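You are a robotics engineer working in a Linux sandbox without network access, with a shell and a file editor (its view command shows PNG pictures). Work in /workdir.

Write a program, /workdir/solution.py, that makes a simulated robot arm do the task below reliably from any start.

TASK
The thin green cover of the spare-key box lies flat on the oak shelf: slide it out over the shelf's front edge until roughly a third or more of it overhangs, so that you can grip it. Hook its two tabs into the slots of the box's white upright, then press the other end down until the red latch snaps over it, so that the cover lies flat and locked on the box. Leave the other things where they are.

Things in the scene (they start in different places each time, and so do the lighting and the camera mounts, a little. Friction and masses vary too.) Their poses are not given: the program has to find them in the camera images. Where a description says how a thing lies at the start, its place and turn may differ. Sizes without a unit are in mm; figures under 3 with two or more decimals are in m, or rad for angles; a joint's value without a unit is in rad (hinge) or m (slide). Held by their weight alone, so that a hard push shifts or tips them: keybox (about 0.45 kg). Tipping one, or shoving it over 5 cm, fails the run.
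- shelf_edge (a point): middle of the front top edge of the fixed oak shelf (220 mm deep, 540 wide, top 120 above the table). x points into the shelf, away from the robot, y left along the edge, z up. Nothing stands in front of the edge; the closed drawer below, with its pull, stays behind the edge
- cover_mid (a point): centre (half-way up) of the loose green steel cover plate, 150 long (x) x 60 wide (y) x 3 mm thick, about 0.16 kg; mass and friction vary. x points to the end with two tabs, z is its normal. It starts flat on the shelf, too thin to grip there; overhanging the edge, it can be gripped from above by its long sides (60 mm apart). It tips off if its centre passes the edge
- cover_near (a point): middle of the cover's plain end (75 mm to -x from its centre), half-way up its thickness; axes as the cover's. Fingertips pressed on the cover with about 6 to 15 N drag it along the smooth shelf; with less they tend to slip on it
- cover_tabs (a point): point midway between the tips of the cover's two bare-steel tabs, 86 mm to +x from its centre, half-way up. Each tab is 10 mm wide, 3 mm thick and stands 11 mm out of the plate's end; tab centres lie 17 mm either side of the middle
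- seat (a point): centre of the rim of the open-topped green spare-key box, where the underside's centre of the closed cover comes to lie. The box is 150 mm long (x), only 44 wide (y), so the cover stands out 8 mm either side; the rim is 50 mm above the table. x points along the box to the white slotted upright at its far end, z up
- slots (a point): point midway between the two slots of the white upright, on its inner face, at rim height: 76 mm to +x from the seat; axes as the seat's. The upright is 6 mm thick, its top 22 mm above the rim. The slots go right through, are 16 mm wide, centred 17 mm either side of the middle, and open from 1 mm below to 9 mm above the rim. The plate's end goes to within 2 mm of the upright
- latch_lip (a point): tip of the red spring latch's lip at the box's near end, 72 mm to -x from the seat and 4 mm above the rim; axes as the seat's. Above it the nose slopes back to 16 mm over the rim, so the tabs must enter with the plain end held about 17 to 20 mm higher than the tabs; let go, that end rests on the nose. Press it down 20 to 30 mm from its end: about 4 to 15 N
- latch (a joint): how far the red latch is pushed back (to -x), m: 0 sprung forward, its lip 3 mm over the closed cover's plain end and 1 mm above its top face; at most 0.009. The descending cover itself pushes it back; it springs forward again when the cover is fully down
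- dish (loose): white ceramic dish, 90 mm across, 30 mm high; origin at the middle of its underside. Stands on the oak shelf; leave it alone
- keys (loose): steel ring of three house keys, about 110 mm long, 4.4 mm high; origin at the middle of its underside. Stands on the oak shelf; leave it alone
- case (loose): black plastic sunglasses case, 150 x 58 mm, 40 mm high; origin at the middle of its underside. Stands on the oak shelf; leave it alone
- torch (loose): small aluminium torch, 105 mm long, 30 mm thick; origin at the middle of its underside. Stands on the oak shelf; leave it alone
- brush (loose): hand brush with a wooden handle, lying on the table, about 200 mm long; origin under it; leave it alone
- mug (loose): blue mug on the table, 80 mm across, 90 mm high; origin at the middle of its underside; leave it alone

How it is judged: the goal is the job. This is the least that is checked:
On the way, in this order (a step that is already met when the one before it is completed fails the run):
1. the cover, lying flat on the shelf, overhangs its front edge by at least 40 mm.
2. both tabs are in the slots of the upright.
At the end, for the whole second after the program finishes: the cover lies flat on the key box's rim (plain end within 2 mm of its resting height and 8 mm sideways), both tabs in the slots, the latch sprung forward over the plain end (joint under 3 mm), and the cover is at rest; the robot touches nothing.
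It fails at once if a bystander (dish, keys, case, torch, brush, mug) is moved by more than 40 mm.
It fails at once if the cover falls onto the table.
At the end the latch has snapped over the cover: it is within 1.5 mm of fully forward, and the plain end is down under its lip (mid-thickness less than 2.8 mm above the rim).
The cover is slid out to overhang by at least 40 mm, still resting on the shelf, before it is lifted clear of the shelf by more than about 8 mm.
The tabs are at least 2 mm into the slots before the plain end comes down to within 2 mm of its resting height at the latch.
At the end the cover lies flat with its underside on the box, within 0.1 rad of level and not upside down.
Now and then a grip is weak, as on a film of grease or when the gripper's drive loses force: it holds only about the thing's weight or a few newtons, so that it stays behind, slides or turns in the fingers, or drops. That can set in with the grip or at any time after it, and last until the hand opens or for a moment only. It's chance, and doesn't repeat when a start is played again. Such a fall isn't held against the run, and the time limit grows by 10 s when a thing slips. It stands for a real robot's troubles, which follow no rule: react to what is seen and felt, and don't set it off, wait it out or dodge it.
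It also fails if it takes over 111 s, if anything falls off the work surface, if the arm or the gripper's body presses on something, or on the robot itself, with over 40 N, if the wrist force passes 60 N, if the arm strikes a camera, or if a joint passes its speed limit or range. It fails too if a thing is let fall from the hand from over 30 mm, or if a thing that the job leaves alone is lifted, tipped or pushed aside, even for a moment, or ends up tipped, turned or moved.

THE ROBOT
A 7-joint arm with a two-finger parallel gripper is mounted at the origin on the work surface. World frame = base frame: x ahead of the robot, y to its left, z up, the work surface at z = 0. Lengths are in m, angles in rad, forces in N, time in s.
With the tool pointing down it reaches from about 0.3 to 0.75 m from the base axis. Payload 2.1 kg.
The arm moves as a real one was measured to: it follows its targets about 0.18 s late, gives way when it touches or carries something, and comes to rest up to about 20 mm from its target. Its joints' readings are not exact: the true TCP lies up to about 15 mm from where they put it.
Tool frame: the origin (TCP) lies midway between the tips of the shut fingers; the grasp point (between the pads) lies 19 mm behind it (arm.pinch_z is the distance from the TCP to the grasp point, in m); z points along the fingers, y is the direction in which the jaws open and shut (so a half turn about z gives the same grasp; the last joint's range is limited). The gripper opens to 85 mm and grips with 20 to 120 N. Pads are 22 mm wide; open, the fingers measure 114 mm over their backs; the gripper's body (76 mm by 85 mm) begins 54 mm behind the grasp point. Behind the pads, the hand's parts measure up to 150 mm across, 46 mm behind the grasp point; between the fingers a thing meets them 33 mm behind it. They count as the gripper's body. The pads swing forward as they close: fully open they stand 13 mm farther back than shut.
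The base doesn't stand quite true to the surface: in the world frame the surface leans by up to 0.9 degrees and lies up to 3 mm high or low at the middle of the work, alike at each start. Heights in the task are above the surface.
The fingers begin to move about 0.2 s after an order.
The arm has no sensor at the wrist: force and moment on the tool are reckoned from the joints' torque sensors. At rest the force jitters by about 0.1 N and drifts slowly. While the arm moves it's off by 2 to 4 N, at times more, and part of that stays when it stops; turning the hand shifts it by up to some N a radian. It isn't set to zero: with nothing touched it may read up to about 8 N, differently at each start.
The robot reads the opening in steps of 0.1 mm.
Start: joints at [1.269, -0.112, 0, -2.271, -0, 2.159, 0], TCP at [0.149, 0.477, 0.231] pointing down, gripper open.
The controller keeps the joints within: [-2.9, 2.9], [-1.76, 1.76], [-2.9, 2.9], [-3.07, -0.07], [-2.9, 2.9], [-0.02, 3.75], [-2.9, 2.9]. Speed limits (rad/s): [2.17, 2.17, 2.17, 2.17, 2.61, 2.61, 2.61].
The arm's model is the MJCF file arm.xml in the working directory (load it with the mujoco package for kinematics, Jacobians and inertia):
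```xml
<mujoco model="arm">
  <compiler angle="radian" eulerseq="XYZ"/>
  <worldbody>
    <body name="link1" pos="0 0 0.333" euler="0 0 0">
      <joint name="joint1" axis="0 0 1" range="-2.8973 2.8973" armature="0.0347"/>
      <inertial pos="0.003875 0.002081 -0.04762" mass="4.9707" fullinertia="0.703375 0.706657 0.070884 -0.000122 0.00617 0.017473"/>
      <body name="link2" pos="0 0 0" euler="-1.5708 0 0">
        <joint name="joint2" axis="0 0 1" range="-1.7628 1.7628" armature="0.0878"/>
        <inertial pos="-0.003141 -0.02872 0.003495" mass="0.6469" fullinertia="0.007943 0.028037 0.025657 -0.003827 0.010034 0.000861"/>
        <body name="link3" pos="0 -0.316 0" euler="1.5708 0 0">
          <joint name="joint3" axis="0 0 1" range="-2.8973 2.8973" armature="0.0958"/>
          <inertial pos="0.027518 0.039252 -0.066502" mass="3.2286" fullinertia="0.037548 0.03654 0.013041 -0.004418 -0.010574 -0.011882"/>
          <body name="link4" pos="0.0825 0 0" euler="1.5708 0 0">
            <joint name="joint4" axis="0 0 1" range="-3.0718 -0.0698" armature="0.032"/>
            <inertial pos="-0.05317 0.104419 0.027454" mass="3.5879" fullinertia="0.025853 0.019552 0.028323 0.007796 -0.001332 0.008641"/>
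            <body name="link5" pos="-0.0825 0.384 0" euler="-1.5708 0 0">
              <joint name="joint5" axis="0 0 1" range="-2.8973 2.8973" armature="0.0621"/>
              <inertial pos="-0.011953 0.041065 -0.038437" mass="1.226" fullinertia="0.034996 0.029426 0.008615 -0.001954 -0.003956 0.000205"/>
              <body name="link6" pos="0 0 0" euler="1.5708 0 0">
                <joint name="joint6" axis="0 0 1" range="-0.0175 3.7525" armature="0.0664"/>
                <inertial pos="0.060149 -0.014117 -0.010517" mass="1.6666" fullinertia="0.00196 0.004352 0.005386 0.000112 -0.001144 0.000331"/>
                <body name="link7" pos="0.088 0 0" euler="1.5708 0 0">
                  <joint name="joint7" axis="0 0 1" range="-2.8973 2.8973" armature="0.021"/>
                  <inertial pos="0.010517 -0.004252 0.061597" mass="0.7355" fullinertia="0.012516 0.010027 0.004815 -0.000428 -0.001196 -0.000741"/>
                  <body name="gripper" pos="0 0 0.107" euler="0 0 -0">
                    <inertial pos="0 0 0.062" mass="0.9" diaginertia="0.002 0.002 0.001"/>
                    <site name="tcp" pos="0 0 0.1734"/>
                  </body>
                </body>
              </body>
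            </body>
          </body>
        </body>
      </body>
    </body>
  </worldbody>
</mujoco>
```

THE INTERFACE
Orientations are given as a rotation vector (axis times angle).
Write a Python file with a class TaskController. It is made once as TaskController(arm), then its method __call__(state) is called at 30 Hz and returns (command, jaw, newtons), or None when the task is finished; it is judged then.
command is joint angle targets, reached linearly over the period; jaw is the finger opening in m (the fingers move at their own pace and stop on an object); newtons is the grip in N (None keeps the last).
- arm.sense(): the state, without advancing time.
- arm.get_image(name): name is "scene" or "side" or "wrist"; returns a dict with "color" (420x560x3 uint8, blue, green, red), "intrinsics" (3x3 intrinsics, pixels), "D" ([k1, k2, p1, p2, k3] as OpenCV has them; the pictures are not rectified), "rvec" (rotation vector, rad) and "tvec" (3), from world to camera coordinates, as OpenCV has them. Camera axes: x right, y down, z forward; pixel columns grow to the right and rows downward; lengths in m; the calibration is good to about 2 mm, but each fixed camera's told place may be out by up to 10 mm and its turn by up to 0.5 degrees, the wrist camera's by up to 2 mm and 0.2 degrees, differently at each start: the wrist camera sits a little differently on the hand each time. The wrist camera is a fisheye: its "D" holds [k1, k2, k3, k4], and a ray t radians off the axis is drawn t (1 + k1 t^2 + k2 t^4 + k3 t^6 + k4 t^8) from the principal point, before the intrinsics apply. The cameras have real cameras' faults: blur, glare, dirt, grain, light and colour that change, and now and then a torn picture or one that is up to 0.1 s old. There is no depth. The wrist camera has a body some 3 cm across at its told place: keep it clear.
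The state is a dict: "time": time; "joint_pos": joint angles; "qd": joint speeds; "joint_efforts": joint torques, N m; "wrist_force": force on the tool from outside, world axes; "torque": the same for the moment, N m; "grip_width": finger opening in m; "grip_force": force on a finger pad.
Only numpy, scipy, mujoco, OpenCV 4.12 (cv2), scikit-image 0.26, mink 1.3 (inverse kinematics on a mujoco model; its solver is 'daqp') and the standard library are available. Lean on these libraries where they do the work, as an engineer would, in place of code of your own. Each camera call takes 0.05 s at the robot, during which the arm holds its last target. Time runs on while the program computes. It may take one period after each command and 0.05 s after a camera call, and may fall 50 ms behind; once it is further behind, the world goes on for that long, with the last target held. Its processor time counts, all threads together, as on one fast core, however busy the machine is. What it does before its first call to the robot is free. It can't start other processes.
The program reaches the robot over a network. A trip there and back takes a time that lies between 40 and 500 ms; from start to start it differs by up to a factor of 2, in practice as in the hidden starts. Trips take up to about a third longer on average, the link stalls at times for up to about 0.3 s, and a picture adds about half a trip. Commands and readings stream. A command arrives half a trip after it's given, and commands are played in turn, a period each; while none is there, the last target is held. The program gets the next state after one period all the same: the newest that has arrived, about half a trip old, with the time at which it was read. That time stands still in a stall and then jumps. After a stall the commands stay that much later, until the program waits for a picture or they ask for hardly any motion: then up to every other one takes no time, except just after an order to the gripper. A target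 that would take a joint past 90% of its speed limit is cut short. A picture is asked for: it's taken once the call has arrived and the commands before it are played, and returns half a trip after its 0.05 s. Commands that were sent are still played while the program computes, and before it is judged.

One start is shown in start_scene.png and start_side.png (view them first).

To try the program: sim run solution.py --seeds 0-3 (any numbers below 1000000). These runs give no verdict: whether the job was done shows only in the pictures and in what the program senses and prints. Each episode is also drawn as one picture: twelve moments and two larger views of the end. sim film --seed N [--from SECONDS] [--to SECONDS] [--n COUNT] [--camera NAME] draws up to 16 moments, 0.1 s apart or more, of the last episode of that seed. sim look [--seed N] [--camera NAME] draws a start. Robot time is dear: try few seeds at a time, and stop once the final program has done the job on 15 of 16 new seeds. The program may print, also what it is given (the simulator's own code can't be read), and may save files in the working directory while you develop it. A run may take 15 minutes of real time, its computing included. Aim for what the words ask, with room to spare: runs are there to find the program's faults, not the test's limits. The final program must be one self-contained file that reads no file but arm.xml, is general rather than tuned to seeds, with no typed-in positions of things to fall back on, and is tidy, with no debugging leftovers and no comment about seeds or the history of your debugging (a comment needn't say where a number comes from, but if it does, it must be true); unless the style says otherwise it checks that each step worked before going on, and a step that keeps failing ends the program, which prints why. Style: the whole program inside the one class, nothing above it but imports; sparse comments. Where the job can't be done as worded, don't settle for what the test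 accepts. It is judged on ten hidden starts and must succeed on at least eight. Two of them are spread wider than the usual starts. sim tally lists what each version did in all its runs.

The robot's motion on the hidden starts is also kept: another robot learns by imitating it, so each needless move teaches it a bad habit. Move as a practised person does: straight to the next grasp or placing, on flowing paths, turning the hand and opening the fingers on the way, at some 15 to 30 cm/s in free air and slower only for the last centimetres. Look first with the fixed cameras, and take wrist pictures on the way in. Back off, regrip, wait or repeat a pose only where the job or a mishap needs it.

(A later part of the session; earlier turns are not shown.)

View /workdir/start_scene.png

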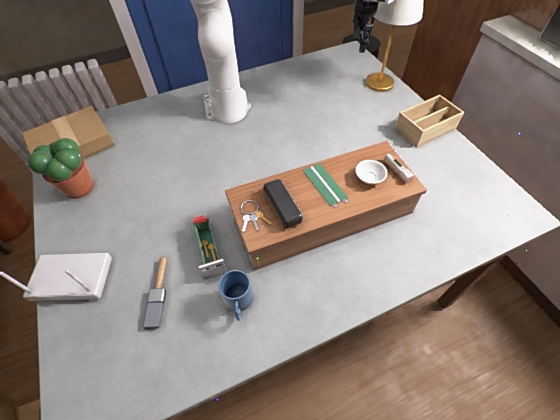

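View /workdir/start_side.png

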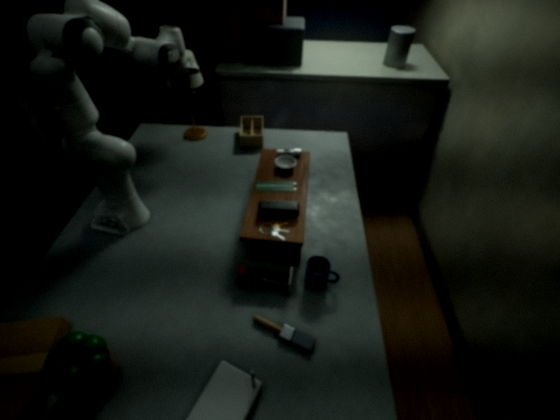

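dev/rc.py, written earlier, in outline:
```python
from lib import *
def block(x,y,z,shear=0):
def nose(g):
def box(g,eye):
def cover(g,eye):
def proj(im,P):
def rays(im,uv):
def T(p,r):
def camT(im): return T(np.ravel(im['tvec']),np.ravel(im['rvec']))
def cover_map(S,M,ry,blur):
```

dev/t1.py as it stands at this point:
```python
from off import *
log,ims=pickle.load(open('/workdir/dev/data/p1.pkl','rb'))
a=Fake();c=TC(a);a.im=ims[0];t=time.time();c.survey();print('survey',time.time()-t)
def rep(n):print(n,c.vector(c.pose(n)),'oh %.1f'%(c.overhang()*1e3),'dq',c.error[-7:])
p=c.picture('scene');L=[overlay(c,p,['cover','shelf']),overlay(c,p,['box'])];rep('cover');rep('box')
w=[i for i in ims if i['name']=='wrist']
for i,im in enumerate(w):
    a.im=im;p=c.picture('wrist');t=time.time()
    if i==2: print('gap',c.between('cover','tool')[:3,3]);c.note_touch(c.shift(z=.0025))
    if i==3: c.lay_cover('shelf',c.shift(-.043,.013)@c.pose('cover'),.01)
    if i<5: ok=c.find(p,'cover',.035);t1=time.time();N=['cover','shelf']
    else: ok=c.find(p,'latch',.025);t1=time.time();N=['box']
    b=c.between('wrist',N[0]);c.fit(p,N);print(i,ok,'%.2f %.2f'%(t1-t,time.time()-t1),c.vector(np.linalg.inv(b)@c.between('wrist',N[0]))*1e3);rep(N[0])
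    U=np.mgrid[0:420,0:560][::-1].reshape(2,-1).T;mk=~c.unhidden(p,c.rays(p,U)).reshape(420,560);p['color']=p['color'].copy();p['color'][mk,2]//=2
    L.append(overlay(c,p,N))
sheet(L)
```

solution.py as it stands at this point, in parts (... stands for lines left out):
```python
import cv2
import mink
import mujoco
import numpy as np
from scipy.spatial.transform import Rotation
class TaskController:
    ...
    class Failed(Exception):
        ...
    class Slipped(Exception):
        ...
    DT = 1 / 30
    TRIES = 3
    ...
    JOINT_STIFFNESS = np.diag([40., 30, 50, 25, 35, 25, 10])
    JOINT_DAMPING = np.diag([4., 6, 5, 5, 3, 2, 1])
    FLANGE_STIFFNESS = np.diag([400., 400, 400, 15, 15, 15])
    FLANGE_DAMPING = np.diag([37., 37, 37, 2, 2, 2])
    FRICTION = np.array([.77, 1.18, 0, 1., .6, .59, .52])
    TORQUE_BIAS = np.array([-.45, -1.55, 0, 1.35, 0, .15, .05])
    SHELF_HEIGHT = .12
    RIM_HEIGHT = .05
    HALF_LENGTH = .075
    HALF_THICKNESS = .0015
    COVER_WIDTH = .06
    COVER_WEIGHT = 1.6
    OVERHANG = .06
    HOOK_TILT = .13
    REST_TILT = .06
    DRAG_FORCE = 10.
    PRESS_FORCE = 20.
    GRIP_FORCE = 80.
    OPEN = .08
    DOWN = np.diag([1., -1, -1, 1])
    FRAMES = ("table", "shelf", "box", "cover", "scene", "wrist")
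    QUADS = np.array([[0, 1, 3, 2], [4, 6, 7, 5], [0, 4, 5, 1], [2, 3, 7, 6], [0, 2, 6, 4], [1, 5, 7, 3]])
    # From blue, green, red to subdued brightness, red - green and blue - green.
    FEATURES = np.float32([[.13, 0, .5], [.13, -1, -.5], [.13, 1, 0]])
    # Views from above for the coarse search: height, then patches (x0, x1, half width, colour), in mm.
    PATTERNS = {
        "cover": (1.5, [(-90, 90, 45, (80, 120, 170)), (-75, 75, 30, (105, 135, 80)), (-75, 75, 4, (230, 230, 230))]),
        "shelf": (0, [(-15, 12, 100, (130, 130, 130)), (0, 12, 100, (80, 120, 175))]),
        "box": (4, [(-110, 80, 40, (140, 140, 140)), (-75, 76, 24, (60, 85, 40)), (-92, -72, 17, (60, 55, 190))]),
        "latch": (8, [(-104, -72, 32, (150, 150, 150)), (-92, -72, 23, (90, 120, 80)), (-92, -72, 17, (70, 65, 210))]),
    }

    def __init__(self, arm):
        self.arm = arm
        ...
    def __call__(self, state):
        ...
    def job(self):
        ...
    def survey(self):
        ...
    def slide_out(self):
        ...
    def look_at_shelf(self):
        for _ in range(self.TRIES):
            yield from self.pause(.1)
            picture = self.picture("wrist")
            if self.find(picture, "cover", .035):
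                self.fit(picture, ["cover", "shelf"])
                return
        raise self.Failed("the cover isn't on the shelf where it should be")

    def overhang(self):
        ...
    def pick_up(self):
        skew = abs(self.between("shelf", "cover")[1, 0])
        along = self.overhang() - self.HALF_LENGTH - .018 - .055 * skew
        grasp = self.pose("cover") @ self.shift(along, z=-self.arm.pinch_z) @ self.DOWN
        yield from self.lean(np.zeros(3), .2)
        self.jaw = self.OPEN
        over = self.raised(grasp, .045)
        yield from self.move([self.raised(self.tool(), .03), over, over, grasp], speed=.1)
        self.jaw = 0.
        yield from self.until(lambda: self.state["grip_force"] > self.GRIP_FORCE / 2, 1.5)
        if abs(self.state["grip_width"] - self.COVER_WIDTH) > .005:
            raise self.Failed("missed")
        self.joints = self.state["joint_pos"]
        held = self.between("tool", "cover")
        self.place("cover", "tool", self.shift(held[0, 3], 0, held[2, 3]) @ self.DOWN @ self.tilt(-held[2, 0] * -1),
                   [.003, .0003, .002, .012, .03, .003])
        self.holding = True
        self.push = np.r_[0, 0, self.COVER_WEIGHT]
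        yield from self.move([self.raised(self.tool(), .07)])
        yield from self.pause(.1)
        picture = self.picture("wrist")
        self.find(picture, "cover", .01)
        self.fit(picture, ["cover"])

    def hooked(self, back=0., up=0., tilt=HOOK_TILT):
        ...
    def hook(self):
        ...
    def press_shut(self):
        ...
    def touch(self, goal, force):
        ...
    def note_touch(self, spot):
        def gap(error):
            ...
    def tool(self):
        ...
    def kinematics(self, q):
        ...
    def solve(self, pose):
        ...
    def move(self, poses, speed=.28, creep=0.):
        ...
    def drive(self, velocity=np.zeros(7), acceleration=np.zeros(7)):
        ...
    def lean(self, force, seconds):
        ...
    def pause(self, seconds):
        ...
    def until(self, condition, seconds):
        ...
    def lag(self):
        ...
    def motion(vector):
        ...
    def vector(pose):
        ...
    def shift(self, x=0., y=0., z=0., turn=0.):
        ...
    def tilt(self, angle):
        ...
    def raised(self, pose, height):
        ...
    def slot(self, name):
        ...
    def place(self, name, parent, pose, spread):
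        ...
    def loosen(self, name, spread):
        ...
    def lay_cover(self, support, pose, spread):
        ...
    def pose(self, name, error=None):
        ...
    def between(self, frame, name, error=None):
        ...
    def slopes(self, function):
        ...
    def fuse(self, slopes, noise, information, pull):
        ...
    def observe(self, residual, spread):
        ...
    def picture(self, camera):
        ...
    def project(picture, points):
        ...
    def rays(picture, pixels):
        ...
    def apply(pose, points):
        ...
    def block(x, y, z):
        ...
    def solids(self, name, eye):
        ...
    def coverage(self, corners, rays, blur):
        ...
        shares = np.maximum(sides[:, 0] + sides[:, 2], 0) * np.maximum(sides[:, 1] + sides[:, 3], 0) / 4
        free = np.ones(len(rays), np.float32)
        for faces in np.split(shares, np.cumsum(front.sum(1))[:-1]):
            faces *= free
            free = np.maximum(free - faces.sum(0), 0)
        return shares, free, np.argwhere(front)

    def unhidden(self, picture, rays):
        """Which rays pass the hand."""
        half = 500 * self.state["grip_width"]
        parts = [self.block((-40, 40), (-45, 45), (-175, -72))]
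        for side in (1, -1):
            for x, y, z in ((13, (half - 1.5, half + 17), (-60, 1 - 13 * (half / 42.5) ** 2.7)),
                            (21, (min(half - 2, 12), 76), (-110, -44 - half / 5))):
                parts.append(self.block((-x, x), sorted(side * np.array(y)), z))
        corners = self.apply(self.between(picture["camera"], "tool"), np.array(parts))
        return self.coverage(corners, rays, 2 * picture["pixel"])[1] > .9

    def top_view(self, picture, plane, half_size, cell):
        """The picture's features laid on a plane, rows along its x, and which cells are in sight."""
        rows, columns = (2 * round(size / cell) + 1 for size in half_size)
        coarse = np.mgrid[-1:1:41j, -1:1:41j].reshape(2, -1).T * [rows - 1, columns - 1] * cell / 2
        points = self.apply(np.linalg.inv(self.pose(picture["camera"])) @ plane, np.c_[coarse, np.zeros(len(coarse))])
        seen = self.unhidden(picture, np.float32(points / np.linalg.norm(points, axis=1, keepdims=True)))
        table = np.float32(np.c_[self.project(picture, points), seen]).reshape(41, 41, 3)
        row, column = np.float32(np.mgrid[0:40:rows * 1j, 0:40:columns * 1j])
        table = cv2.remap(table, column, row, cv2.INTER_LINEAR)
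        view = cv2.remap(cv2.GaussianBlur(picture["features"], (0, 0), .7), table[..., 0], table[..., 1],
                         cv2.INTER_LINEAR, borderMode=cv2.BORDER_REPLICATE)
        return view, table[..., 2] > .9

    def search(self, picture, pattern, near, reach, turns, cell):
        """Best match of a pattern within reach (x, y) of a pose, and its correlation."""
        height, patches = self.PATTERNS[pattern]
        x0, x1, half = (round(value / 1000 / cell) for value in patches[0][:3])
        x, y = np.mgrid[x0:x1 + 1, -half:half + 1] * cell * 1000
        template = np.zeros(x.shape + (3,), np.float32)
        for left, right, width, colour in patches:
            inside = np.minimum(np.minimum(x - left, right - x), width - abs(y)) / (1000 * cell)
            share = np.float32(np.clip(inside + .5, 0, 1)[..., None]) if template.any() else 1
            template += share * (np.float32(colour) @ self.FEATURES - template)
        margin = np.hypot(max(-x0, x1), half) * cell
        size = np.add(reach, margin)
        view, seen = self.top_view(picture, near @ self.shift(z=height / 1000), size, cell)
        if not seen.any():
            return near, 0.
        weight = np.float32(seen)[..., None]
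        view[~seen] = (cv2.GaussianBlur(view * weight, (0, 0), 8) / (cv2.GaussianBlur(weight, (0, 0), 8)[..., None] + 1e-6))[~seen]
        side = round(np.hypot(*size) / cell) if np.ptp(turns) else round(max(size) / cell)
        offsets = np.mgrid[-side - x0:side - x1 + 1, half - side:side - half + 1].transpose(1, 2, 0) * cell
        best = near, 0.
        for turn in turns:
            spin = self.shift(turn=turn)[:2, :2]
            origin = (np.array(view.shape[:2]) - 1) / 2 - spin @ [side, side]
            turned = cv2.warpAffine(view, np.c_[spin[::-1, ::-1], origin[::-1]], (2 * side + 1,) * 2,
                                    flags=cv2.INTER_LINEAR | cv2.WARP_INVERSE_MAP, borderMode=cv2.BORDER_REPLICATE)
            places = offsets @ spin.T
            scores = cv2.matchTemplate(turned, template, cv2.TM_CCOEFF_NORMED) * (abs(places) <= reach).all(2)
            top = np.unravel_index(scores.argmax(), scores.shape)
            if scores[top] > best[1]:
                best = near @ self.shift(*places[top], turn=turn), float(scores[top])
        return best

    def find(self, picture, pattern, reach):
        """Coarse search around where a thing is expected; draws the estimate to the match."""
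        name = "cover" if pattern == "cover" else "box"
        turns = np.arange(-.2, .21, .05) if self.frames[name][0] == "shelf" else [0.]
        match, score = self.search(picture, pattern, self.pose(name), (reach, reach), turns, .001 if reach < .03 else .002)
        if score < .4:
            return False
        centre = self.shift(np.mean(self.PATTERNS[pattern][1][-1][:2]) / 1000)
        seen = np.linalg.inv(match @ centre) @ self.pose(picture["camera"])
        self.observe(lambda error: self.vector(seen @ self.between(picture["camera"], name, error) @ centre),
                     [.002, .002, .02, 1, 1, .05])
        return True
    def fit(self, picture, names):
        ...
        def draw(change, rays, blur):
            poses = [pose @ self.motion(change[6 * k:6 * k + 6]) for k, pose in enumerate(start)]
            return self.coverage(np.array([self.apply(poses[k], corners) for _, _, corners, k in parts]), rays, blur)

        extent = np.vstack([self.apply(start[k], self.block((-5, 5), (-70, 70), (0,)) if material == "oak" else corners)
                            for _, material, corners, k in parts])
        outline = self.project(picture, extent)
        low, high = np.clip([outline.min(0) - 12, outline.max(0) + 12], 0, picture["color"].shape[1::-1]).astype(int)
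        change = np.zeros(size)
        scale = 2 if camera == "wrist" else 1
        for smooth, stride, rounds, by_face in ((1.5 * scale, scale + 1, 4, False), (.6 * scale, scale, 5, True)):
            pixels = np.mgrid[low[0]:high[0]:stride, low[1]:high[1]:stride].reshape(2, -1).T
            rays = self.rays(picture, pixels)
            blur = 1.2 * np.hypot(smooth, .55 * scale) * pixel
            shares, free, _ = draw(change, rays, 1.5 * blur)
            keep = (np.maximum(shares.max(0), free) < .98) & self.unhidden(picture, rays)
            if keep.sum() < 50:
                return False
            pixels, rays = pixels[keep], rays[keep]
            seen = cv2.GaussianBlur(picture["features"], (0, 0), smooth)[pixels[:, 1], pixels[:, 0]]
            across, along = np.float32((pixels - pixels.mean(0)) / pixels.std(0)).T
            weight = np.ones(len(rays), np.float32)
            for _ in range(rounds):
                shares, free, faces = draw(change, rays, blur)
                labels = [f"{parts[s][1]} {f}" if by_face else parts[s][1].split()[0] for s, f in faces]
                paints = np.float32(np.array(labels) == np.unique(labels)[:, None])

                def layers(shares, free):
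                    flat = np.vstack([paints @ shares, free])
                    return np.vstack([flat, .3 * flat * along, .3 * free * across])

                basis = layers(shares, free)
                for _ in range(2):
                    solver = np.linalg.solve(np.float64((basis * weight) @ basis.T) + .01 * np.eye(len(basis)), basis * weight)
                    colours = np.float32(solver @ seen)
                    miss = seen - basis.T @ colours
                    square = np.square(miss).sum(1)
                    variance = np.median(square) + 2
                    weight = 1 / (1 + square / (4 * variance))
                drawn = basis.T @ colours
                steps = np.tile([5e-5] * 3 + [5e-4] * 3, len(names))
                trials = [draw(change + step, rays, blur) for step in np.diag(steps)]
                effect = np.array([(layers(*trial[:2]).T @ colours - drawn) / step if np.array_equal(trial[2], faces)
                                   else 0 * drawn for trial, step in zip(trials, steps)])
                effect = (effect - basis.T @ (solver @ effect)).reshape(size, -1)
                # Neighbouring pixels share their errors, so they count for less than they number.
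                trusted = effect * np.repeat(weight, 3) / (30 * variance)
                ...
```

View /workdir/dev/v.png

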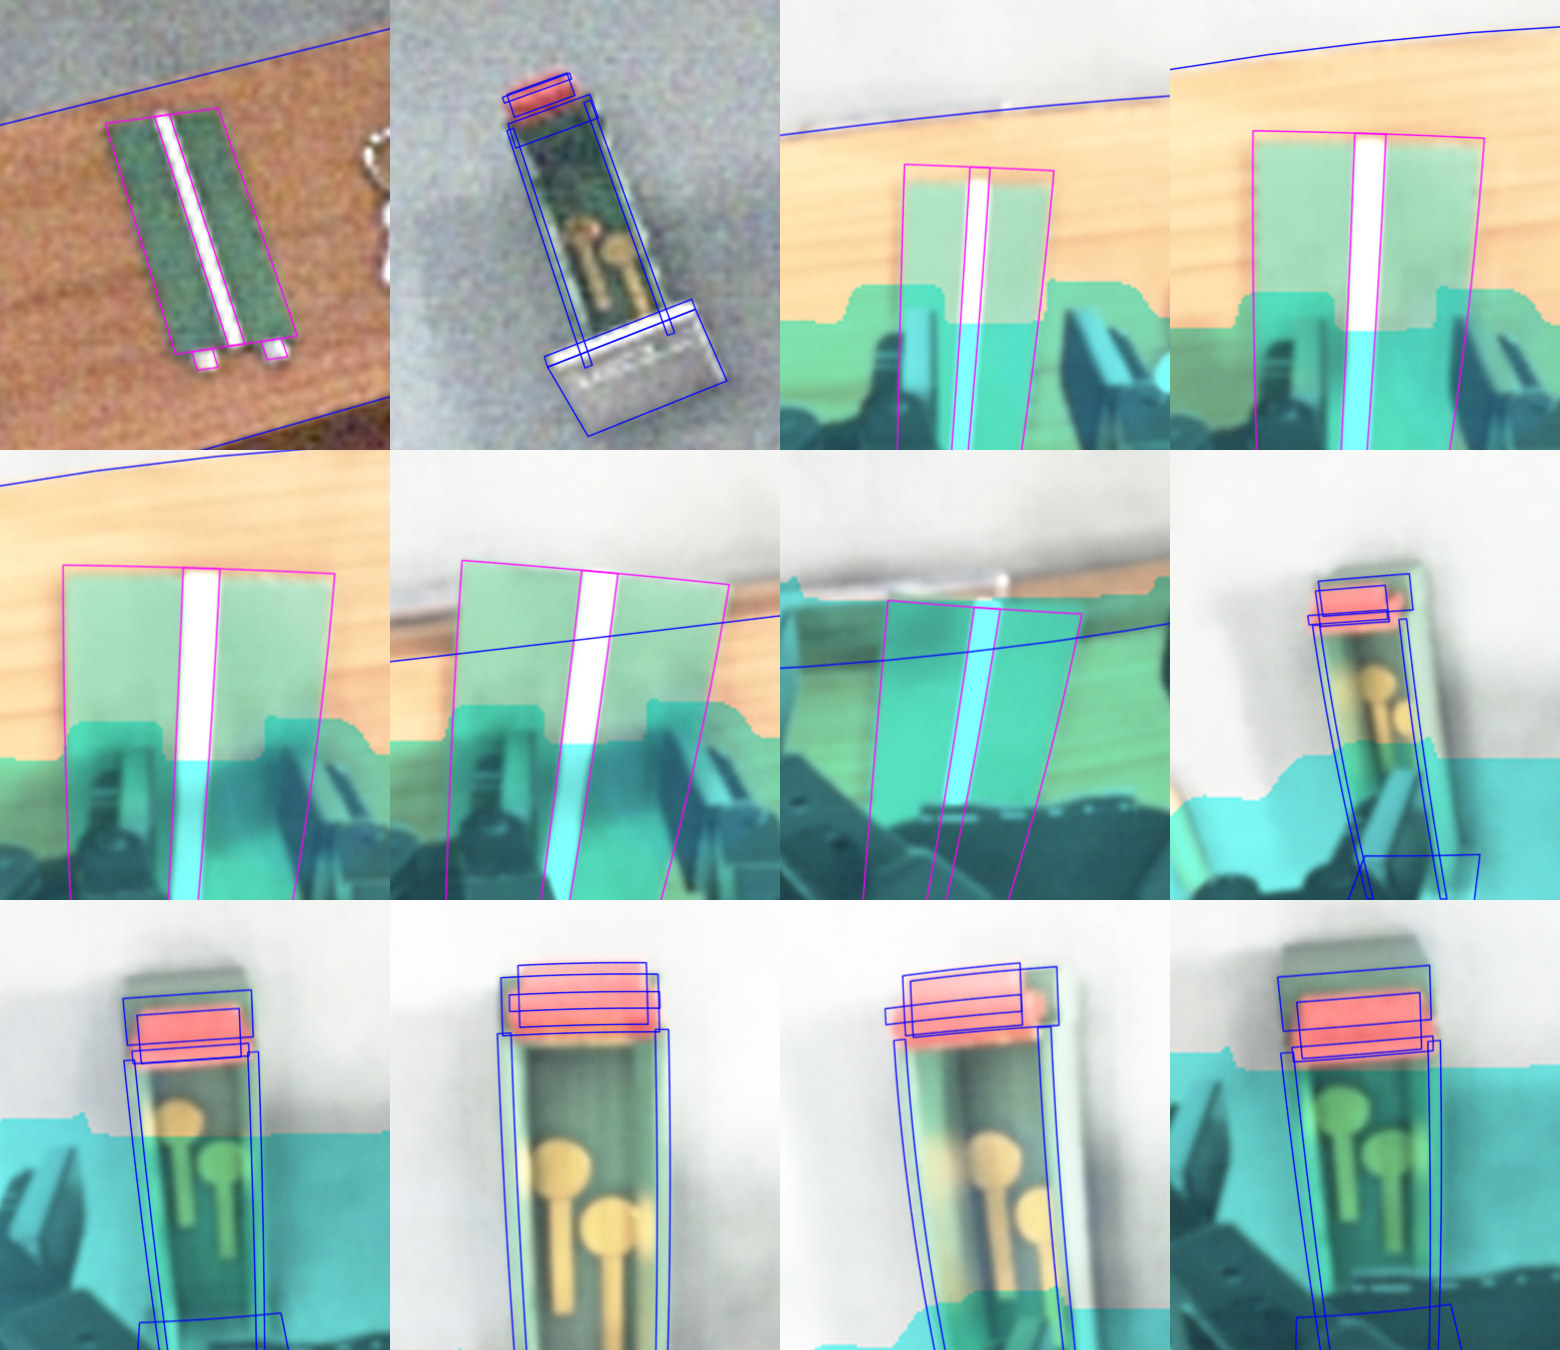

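```bash
cd /workdir; python - <<'E'
s=open('solution.py').read()
a=s.index("    def search(");b=s.index("    def fit(")
s=s[:a]+'''    def search(self, picture, pattern, near, reach, turns, cell):
        """Best match of a pattern within reach (x, y) of a pose, and its correlation."""
        height, patches = self.PATTERNS[pattern]
        x0, x1, half, ground = patches[0]
        centre = self.shift((x0 + x1) / 2000, z=height / 1000)
        window = np.array([(x1 - x0) / 2, half]) / 1000
        view = self.top_view(picture, near @ centre, np.add(reach, np.hypot(*window)), cell)
        best = near, 0.
        for turn in turns:
            spin = self.shift(turn=turn)[:2, :2]
            rows, columns = np.round(abs(spin) @ window / cell).astype(int)
            x, y = np.einsum("irc,ij->jrc", np.mgrid[-rows:rows + 1, -columns:columns + 1] * cell * 1000, spin)
            x += (x0 + x1) / 2
            template = np.zeros(x.shape + (3,)) + ground
            for left, right, width, colour in patches[1:]:
                inside = np.minimum(np.minimum(x - left, right - x), width - abs(y)) / (1000 * cell)
                template += np.clip(inside + .5, 0, 1)[..., None] * (colour - template)
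            scores = cv2.matchTemplate(view, np.float32(template) @ self.FEATURES, cv2.TM_CCOEFF_NORMED)
            places = (np.indices(scores.shape).T - (np.array(scores.shape) - 1) / 2) * cell
            scores = scores.T * (abs(places) <= reach).all(2)
            top = np.unravel_index(scores.argmax(), scores.shape)
            if scores[top] > best[1]:
                best = near @ centre @ self.shift(*places[top], turn=turn) @ np.linalg.inv(centre), float(scores[top])
        return best

    def find(self, picture, pattern, reach):
        """Coarse search around where a thing is expected; draws the estimate to the match."""
        name = "box" if pattern == "latch" else "cover"
        turns = np.arange(-.2, .21, .05) if self.frames[name][0] == "shelf" else [0.]
        match, score = self.search(picture, pattern, self.pose(name), (reach, reach), turns, .001)
        if score < .5:
            return False
        centre = self.shift(np.mean(self.PATTERNS[pattern][1][0][:2]) / 1000)
        seen = np.linalg.inv(match @ centre) @ self.pose(picture["camera"])
        self.observe(lambda error: self.vector(seen @ self.between(picture["camera"], name, error) @ centre),
                     [.002, .002, .02, 1, 1, .05])
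        return True

'''+s[b:]
a=s.index("    def unhidden(");b=s.index("    def search(")
s=s[:a]+'''    def unhidden(self, picture, rays):
        """Which rays pass the hand."""
        half = 500 * self.state["grip_width"]
        tip = -13 * (half / 42.5) ** 2.7
        parts = [self.block((-40, 40), (-45, 45), (-175, -80))]
        for side in (1, -1):
            finger = self.block((-12, 12), sorted([side * half, side * (half + 16)]), (tip - 55, tip))
            links = self.block((-20, 20), sorted([side * 5, side * 68]), (-115, tip - 40))
            links[1::2, 1] = np.tile(sorted([side * (half + 3), side * (half + 36)]), 2) / 1000
            parts += [finger, links]
        corners = self.apply(self.between(picture["camera"], "tool"), np.array(parts))
        return self.coverage(corners, rays, 2 * picture["pixel"])[1] > .9

    def top_view(self, picture, plane, half_size, cell):
        """The picture's features laid on a plane, with rows along the plane's x."""
        rows, columns = (2 * round(size / cell) + 1 for size in half_size)
        coarse = np.mgrid[-1:1:41j, -1:1:41j].reshape(2, -1).T * [rows - 1, columns - 1] * cell / 2
        points = self.apply(np.linalg.inv(self.pose(picture["camera"])) @ plane, np.c_[coarse, np.zeros(len(coarse))])
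        row, column = np.float32(np.mgrid[0:40:rows * 1j, 0:40:columns * 1j])
        pixels = cv2.remap(np.float32(self.project(picture, points)).reshape(41, 41, 2), column, row, cv2.INTER_LINEAR)
        return cv2.remap(cv2.GaussianBlur(picture["features"], (0, 0), .7), pixels, None, cv2.INTER_LINEAR)

'''+s[b:]
s=s.replace('''        "shelf": (0, [(-15, 12, 100, (130, 130, 130)), (0, 12, 100, (80, 120, 175))]),''','''        "end": (1.5, [(-85, -53, 40, (130, 150, 180)), (-75, 75, 30, (115, 145, 90)), (-75, 75, 4, (240, 240, 240))]),
        "shelf": (0, [(-15, 12, 100, (130, 130, 130)), (0, 220, 270, (80, 120, 175))]),''')
s=s.replace('self.find(picture, "cover"','self.find(picture, "end"')
s=s.replace('''                labels = [f"{parts[s][1]} {f}" if by_face else parts[s][1].split()[0] for s, f in faces]
                paints = np.float32(np.array(labels) == np.unique(labels)[:, None])

                def layers(shares, free):
                    flat = np.vstack([paints @ shares, free])
                    return np.vstack([flat, .3 * flat * along, .3 * free * across])
''','''                hues = np.array([parts[s][1].split()[0] for s, _ in faces])
                shades = np.array([f"{parts[s][1]} {f}" for s, f in faces])
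                hues, shades = (np.float32(labels == np.unique(labels)[:, None]) for labels in (hues, shades))

                def layers(shares, free):
                    flat = np.vstack([hues @ shares, free])
                    return np.vstack([flat, .03 * flat * along, .03 * flat * across, shading * shades @ shares])
''')
s=s.replace("for smooth, stride, rounds, by_face in ((1.5 * scale, scale + 1, 4, False), (.6 * scale, scale, 5, True)):","for smooth, stride, rounds, shading in ((1.5 * scale, scale + 1, 5, .01), (.6 * scale, scale, 7, .1)):")
s=s.replace("(30 * variance)","(8 * variance)")
open('solution.py','w').write(s)
E
cd dev; sed -i "s/c.find(p,'cover'/c.find(p,'end'/" t1.py; OMP_NUM_THREADS=1 python t1.py
```

View /workdir/dev/v.png

```text
survey 0.562018871307373
cover [ 0.5685  0.1213  0.1214 -0.0025  0.0066 -0.248 ] oh -23.6 dq [0. 0. 0. 0. 0. 0. 0.]
box [ 0.4942 -0.3303  0.0511 -0.0016  0.0068  0.0187] oh -23.6 dq [0. 0. 0. 0. 0. 0. 0.]
0 True 0.04 0.08 [  1.774    1.3826  -0.5106  -3.061  -40.1625  23.375 ]
cover [ 0.5742  0.1101  0.1189 -0.0085 -0.0142 -0.2448] oh -22.4 dq [-0.0017  0.0023 -0.0021 -0.004   0.0117 -0.0204  0.0037]
1 True 0.04 0.08 [-0.234   1.2467  1.9843 -7.6329  5.3845  1.6849]
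cover [ 0.5768  0.1119  0.1199 -0.0085 -0.0123 -0.2465] oh -23.0 dq [-0.0011  0.0055 -0.0051 -0.0026  0.0192 -0.0125 -0.0004]
gap [-0.0272  0.0049  0.0036]
2 True 0.04 0.08 [-0.3452  0.1591  1.8256 -5.2293 -9.3775 -1.0328]
cover [ 0.5756  0.1134  0.1198 -0.0123 -0.0169 -0.2483] oh -25.0 dq [-0.0013  0.0089 -0.0036 -0.0012  0.0231 -0.0141 -0.0012]
3 True 0.04 0.08 [  0.2222  -1.6515   0.59    -0.2264   1.7447 -21.1653]
cover [ 0.5346  0.1247  0.1191 -0.0116 -0.0155 -0.3084] oh 15.5 dq [-0.0004  0.0079 -0.0034 -0.0028  0.023  -0.0134 -0.0016]
4 True 0.04 0.06 [-0.9877 -0.129  -0.4356  0.9985 -0.2371  0.8424]
cover [ 0.5343  0.1249  0.1192 -0.0105 -0.0173 -0.3075] oh 16.8 dq [-0.0014  0.0098 -0.0029 -0.0005  0.022  -0.0122 -0.001 ]
5 True 0.01 0.05 [ 0.2069  0.4964  1.4615 -3.2785  0.5179  1.2126]
box [ 0.5032 -0.3329  0.0536 -0.0134 -0.0155  0.0209] oh 16.8 dq [-0.0001  0.0103 -0.0017  0.0011  0.0236 -0.0121  0.0009]
6 True 0.01 0.04 [-0.0741 -0.1505  0.5508 -0.7972  3.0415 -0.3695]
box [ 0.5032 -0.3325  0.0542 -0.0149 -0.0126  0.0207] oh 16.9 dq [-0.0009  0.0106 -0.      0.0007  0.0243 -0.0115  0.0011]
7 True 0.01 0.05 [-0.5004 -0.1249  0.033   0.0618  1.6148  6.1215]
box [ 0.5036 -0.332   0.0543 -0.015  -0.0121  0.0242] oh 16.9 dq [-0.0012  0.0108  0.0018  0.0007  0.0254 -0.01    0.0042]
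8 True 0.01 0.06 [-0.1181  0.0623  0.1223 -1.7775 -0.3782  0.6275]
box [ 0.5036 -0.3315  0.0542 -0.0153 -0.0121  0.0254] oh 16.9 dq [-0.002   0.0112  0.0032  0.001   0.0257 -0.0108  0.0039]
9 True 0.01 0.04 [ 0.0185 -0.0868  0.3328  0.1896  2.352  -0.2546]
box [ 0.5034 -0.3317  0.0546 -0.0159 -0.0098  0.0255] oh 17.0 dq [-0.0023  0.011   0.0032  0.0004  0.0256 -0.0102  0.0033]
```

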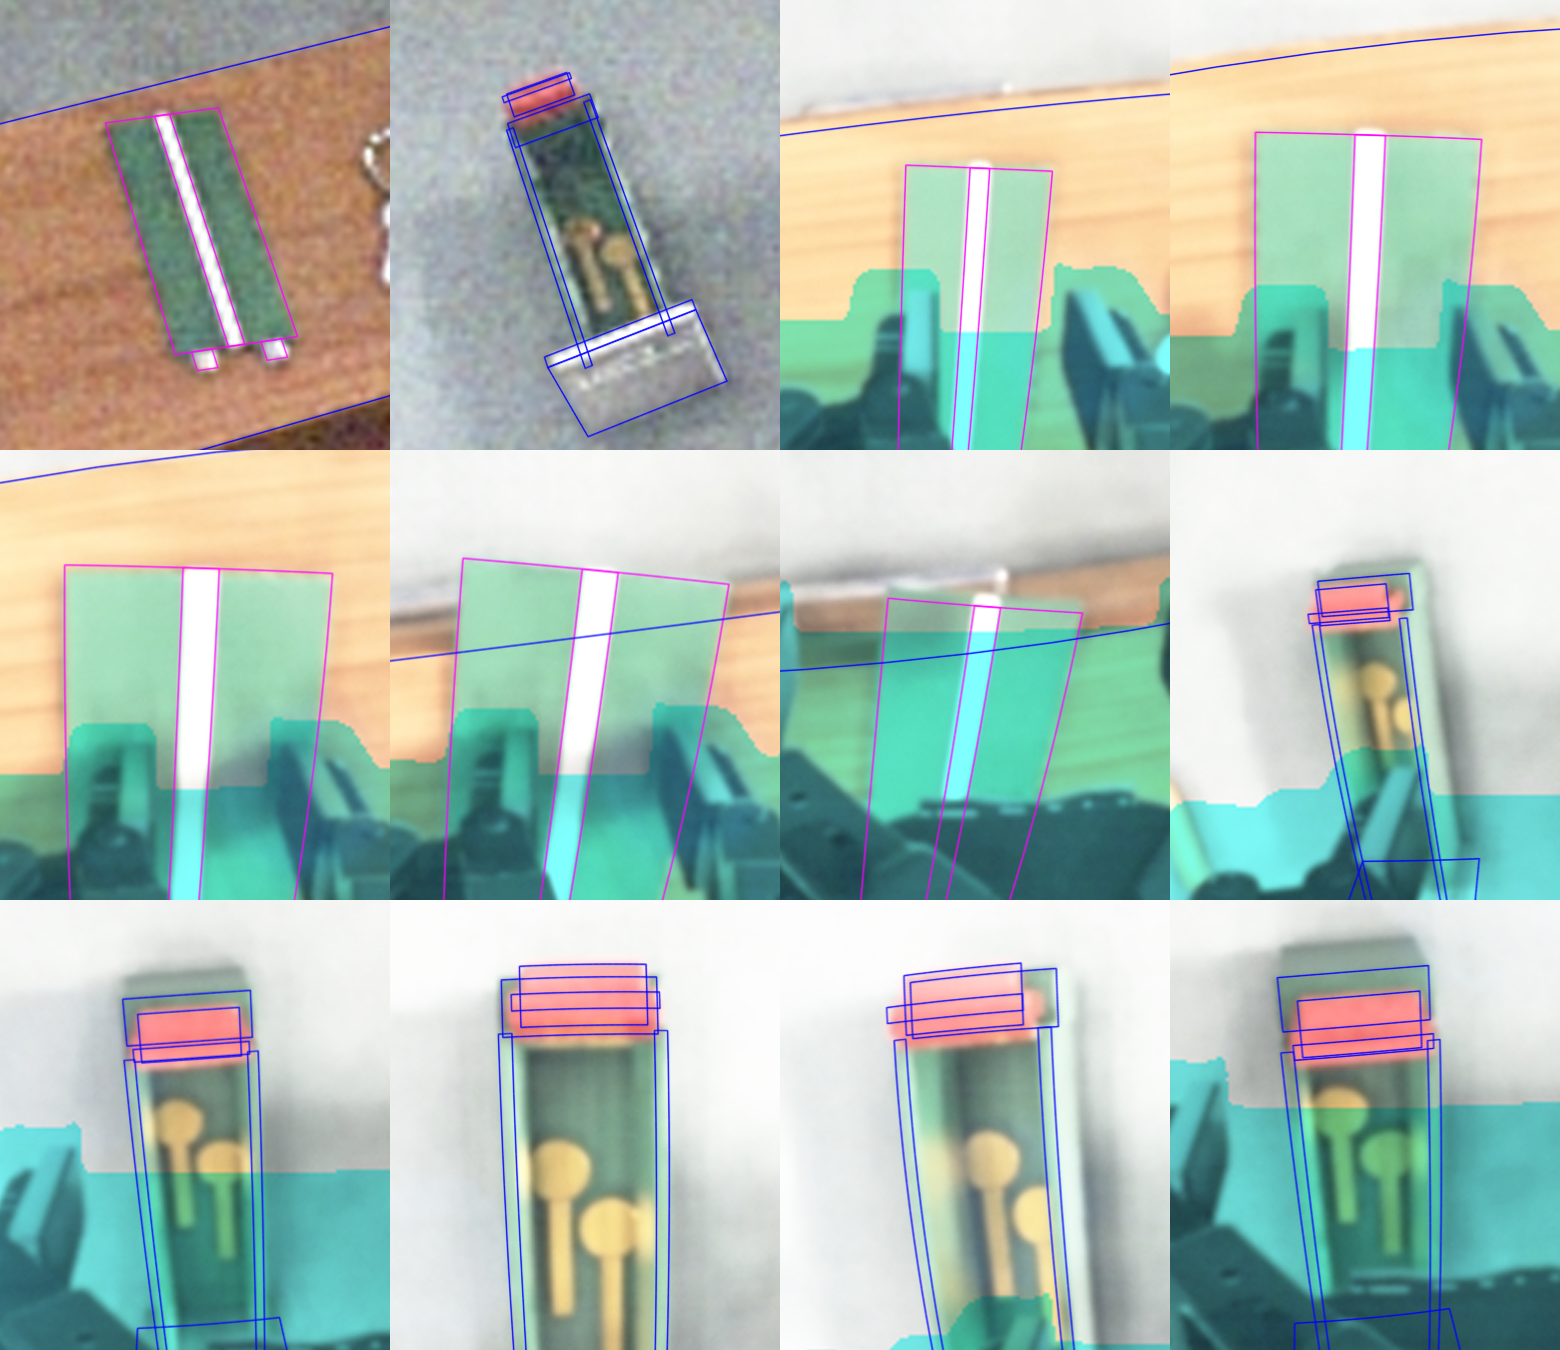

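```bash
cd /workdir/dev; cat > t2.py <<'E'
from rc import *
log,ims=pickle.load(open('/workdir/dev/data/p1.pkl','rb'))
w=[i for i in ims if i['name']=='wrist']
def hit(im,uv,z):
    C=np.linalg.inv(camT(im));r=C[:3,:3]@rays(im,np.array(uv,float))[0];return C[:3,3]+r*(z-C[2,3])/r[2],C[:3,3]
for i in range(3):
    g=w[i]['color'].astype(float);y0=[205,192,192][i];x0=[295,296,297][i]
    row=g[y0:y0+6,x0-14:x0+15].mean(0);v=np.clip(row[:,0]-np.median(row[[0,1,2,-1,-2,-3],0])-10,0,None);x=x0-14+(v*np.arange(29)).sum()/v.sum()
    p,c=hit(w[i],(x,y0+2.5),.130);Rz=Ro.from_euler('z',-.24).as_matrix();print(i,Rz.T@p*1e3,c)
for i in range(5,10):
    g=w[i]['color'].astype(float);v=np.clip(g[...,2]-g[...,1]-np.abs(g[...,1]-g[...,0])-30,0,30);v[:,:150]=0;v[:,350:]=0;v[260:]=0;v[:90]=0
    Y,X=np.indices(v.shape);uv=((X*v).sum()/v.sum(),(Y*v).sum()/v.sum());p,c=hit(w[i],uv,.072);print(i,p*1e3,c,w[i]['st']['joint_pos'])
Z=lambda a,x,y:cv2.resize(a[y-20:y+20,x-20:x+20],None,fx=8,fy=8,interpolation=cv2.INTER_CUBIC)
cv2.imwrite('v.png',np.hstack([Z(w[0]['color'],107,207),Z(w[0]['color'],445,168),Z(w[3]['color'],55,237),Z(w[3]['color'],493,185)]))
for i,a,b in((0,(106.5,207),(445,168)),(3,(55,237),(493,185))):
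    for z in(.127,):
        p,c=hit(w[i],a,z);q,c=hit(w[i],b,z);print(p,q,np.linalg.norm(p-q))
E
python t2.py
```

View /workdir/dev/v.png

```text
0 [473.4805 246.7249 130.    ] [0.4378 0.1231 0.3843]
1 [471.1164 248.0276 130.    ] [0.4773 0.1257 0.2963]
2 [469.4503 248.9191 130.    ] [0.4817 0.1267 0.2702]
5 [ 424.9731 -341.1391   72.    ] [ 0.3602 -0.2574  0.3355] [-0.5052 -0.069  -0.0051 -2.3263 -0.      2.2679 -0.4944]
6 [ 422.1629 -341.1313   72.    ] [ 0.3602 -0.3375  0.2673] [-0.6345  0.1672 -0.0051 -2.2223 -0.      2.3784 -0.6228]
7 [ 425.1894 -342.4234   72.    ] [ 0.4394 -0.343   0.2365] [-0.563   0.3847 -0.0029 -1.9905 -0.      2.3784 -0.5878]
8 [ 427.8338 -340.7807   72.    ] [ 0.4273 -0.2895  0.2348] [-0.4955  0.3007 -0.0027 -2.1261  0.      2.4078 -0.5193]
9 [ 421.9232 -340.3991   72.    ] [ 0.3578 -0.3446  0.2299] [-0.6493  0.2458 -0.0034 -2.2255 -0.      2.4517 -0.6351]
[ 0.4632 -0.1578  0.127 ] [0.5017 0.3594 0.127 ] 0.5185977498773823
[ 0.4606 -0.1528  0.127 ] [0.4969 0.3563 0.127 ] 0.5104753179990532
```

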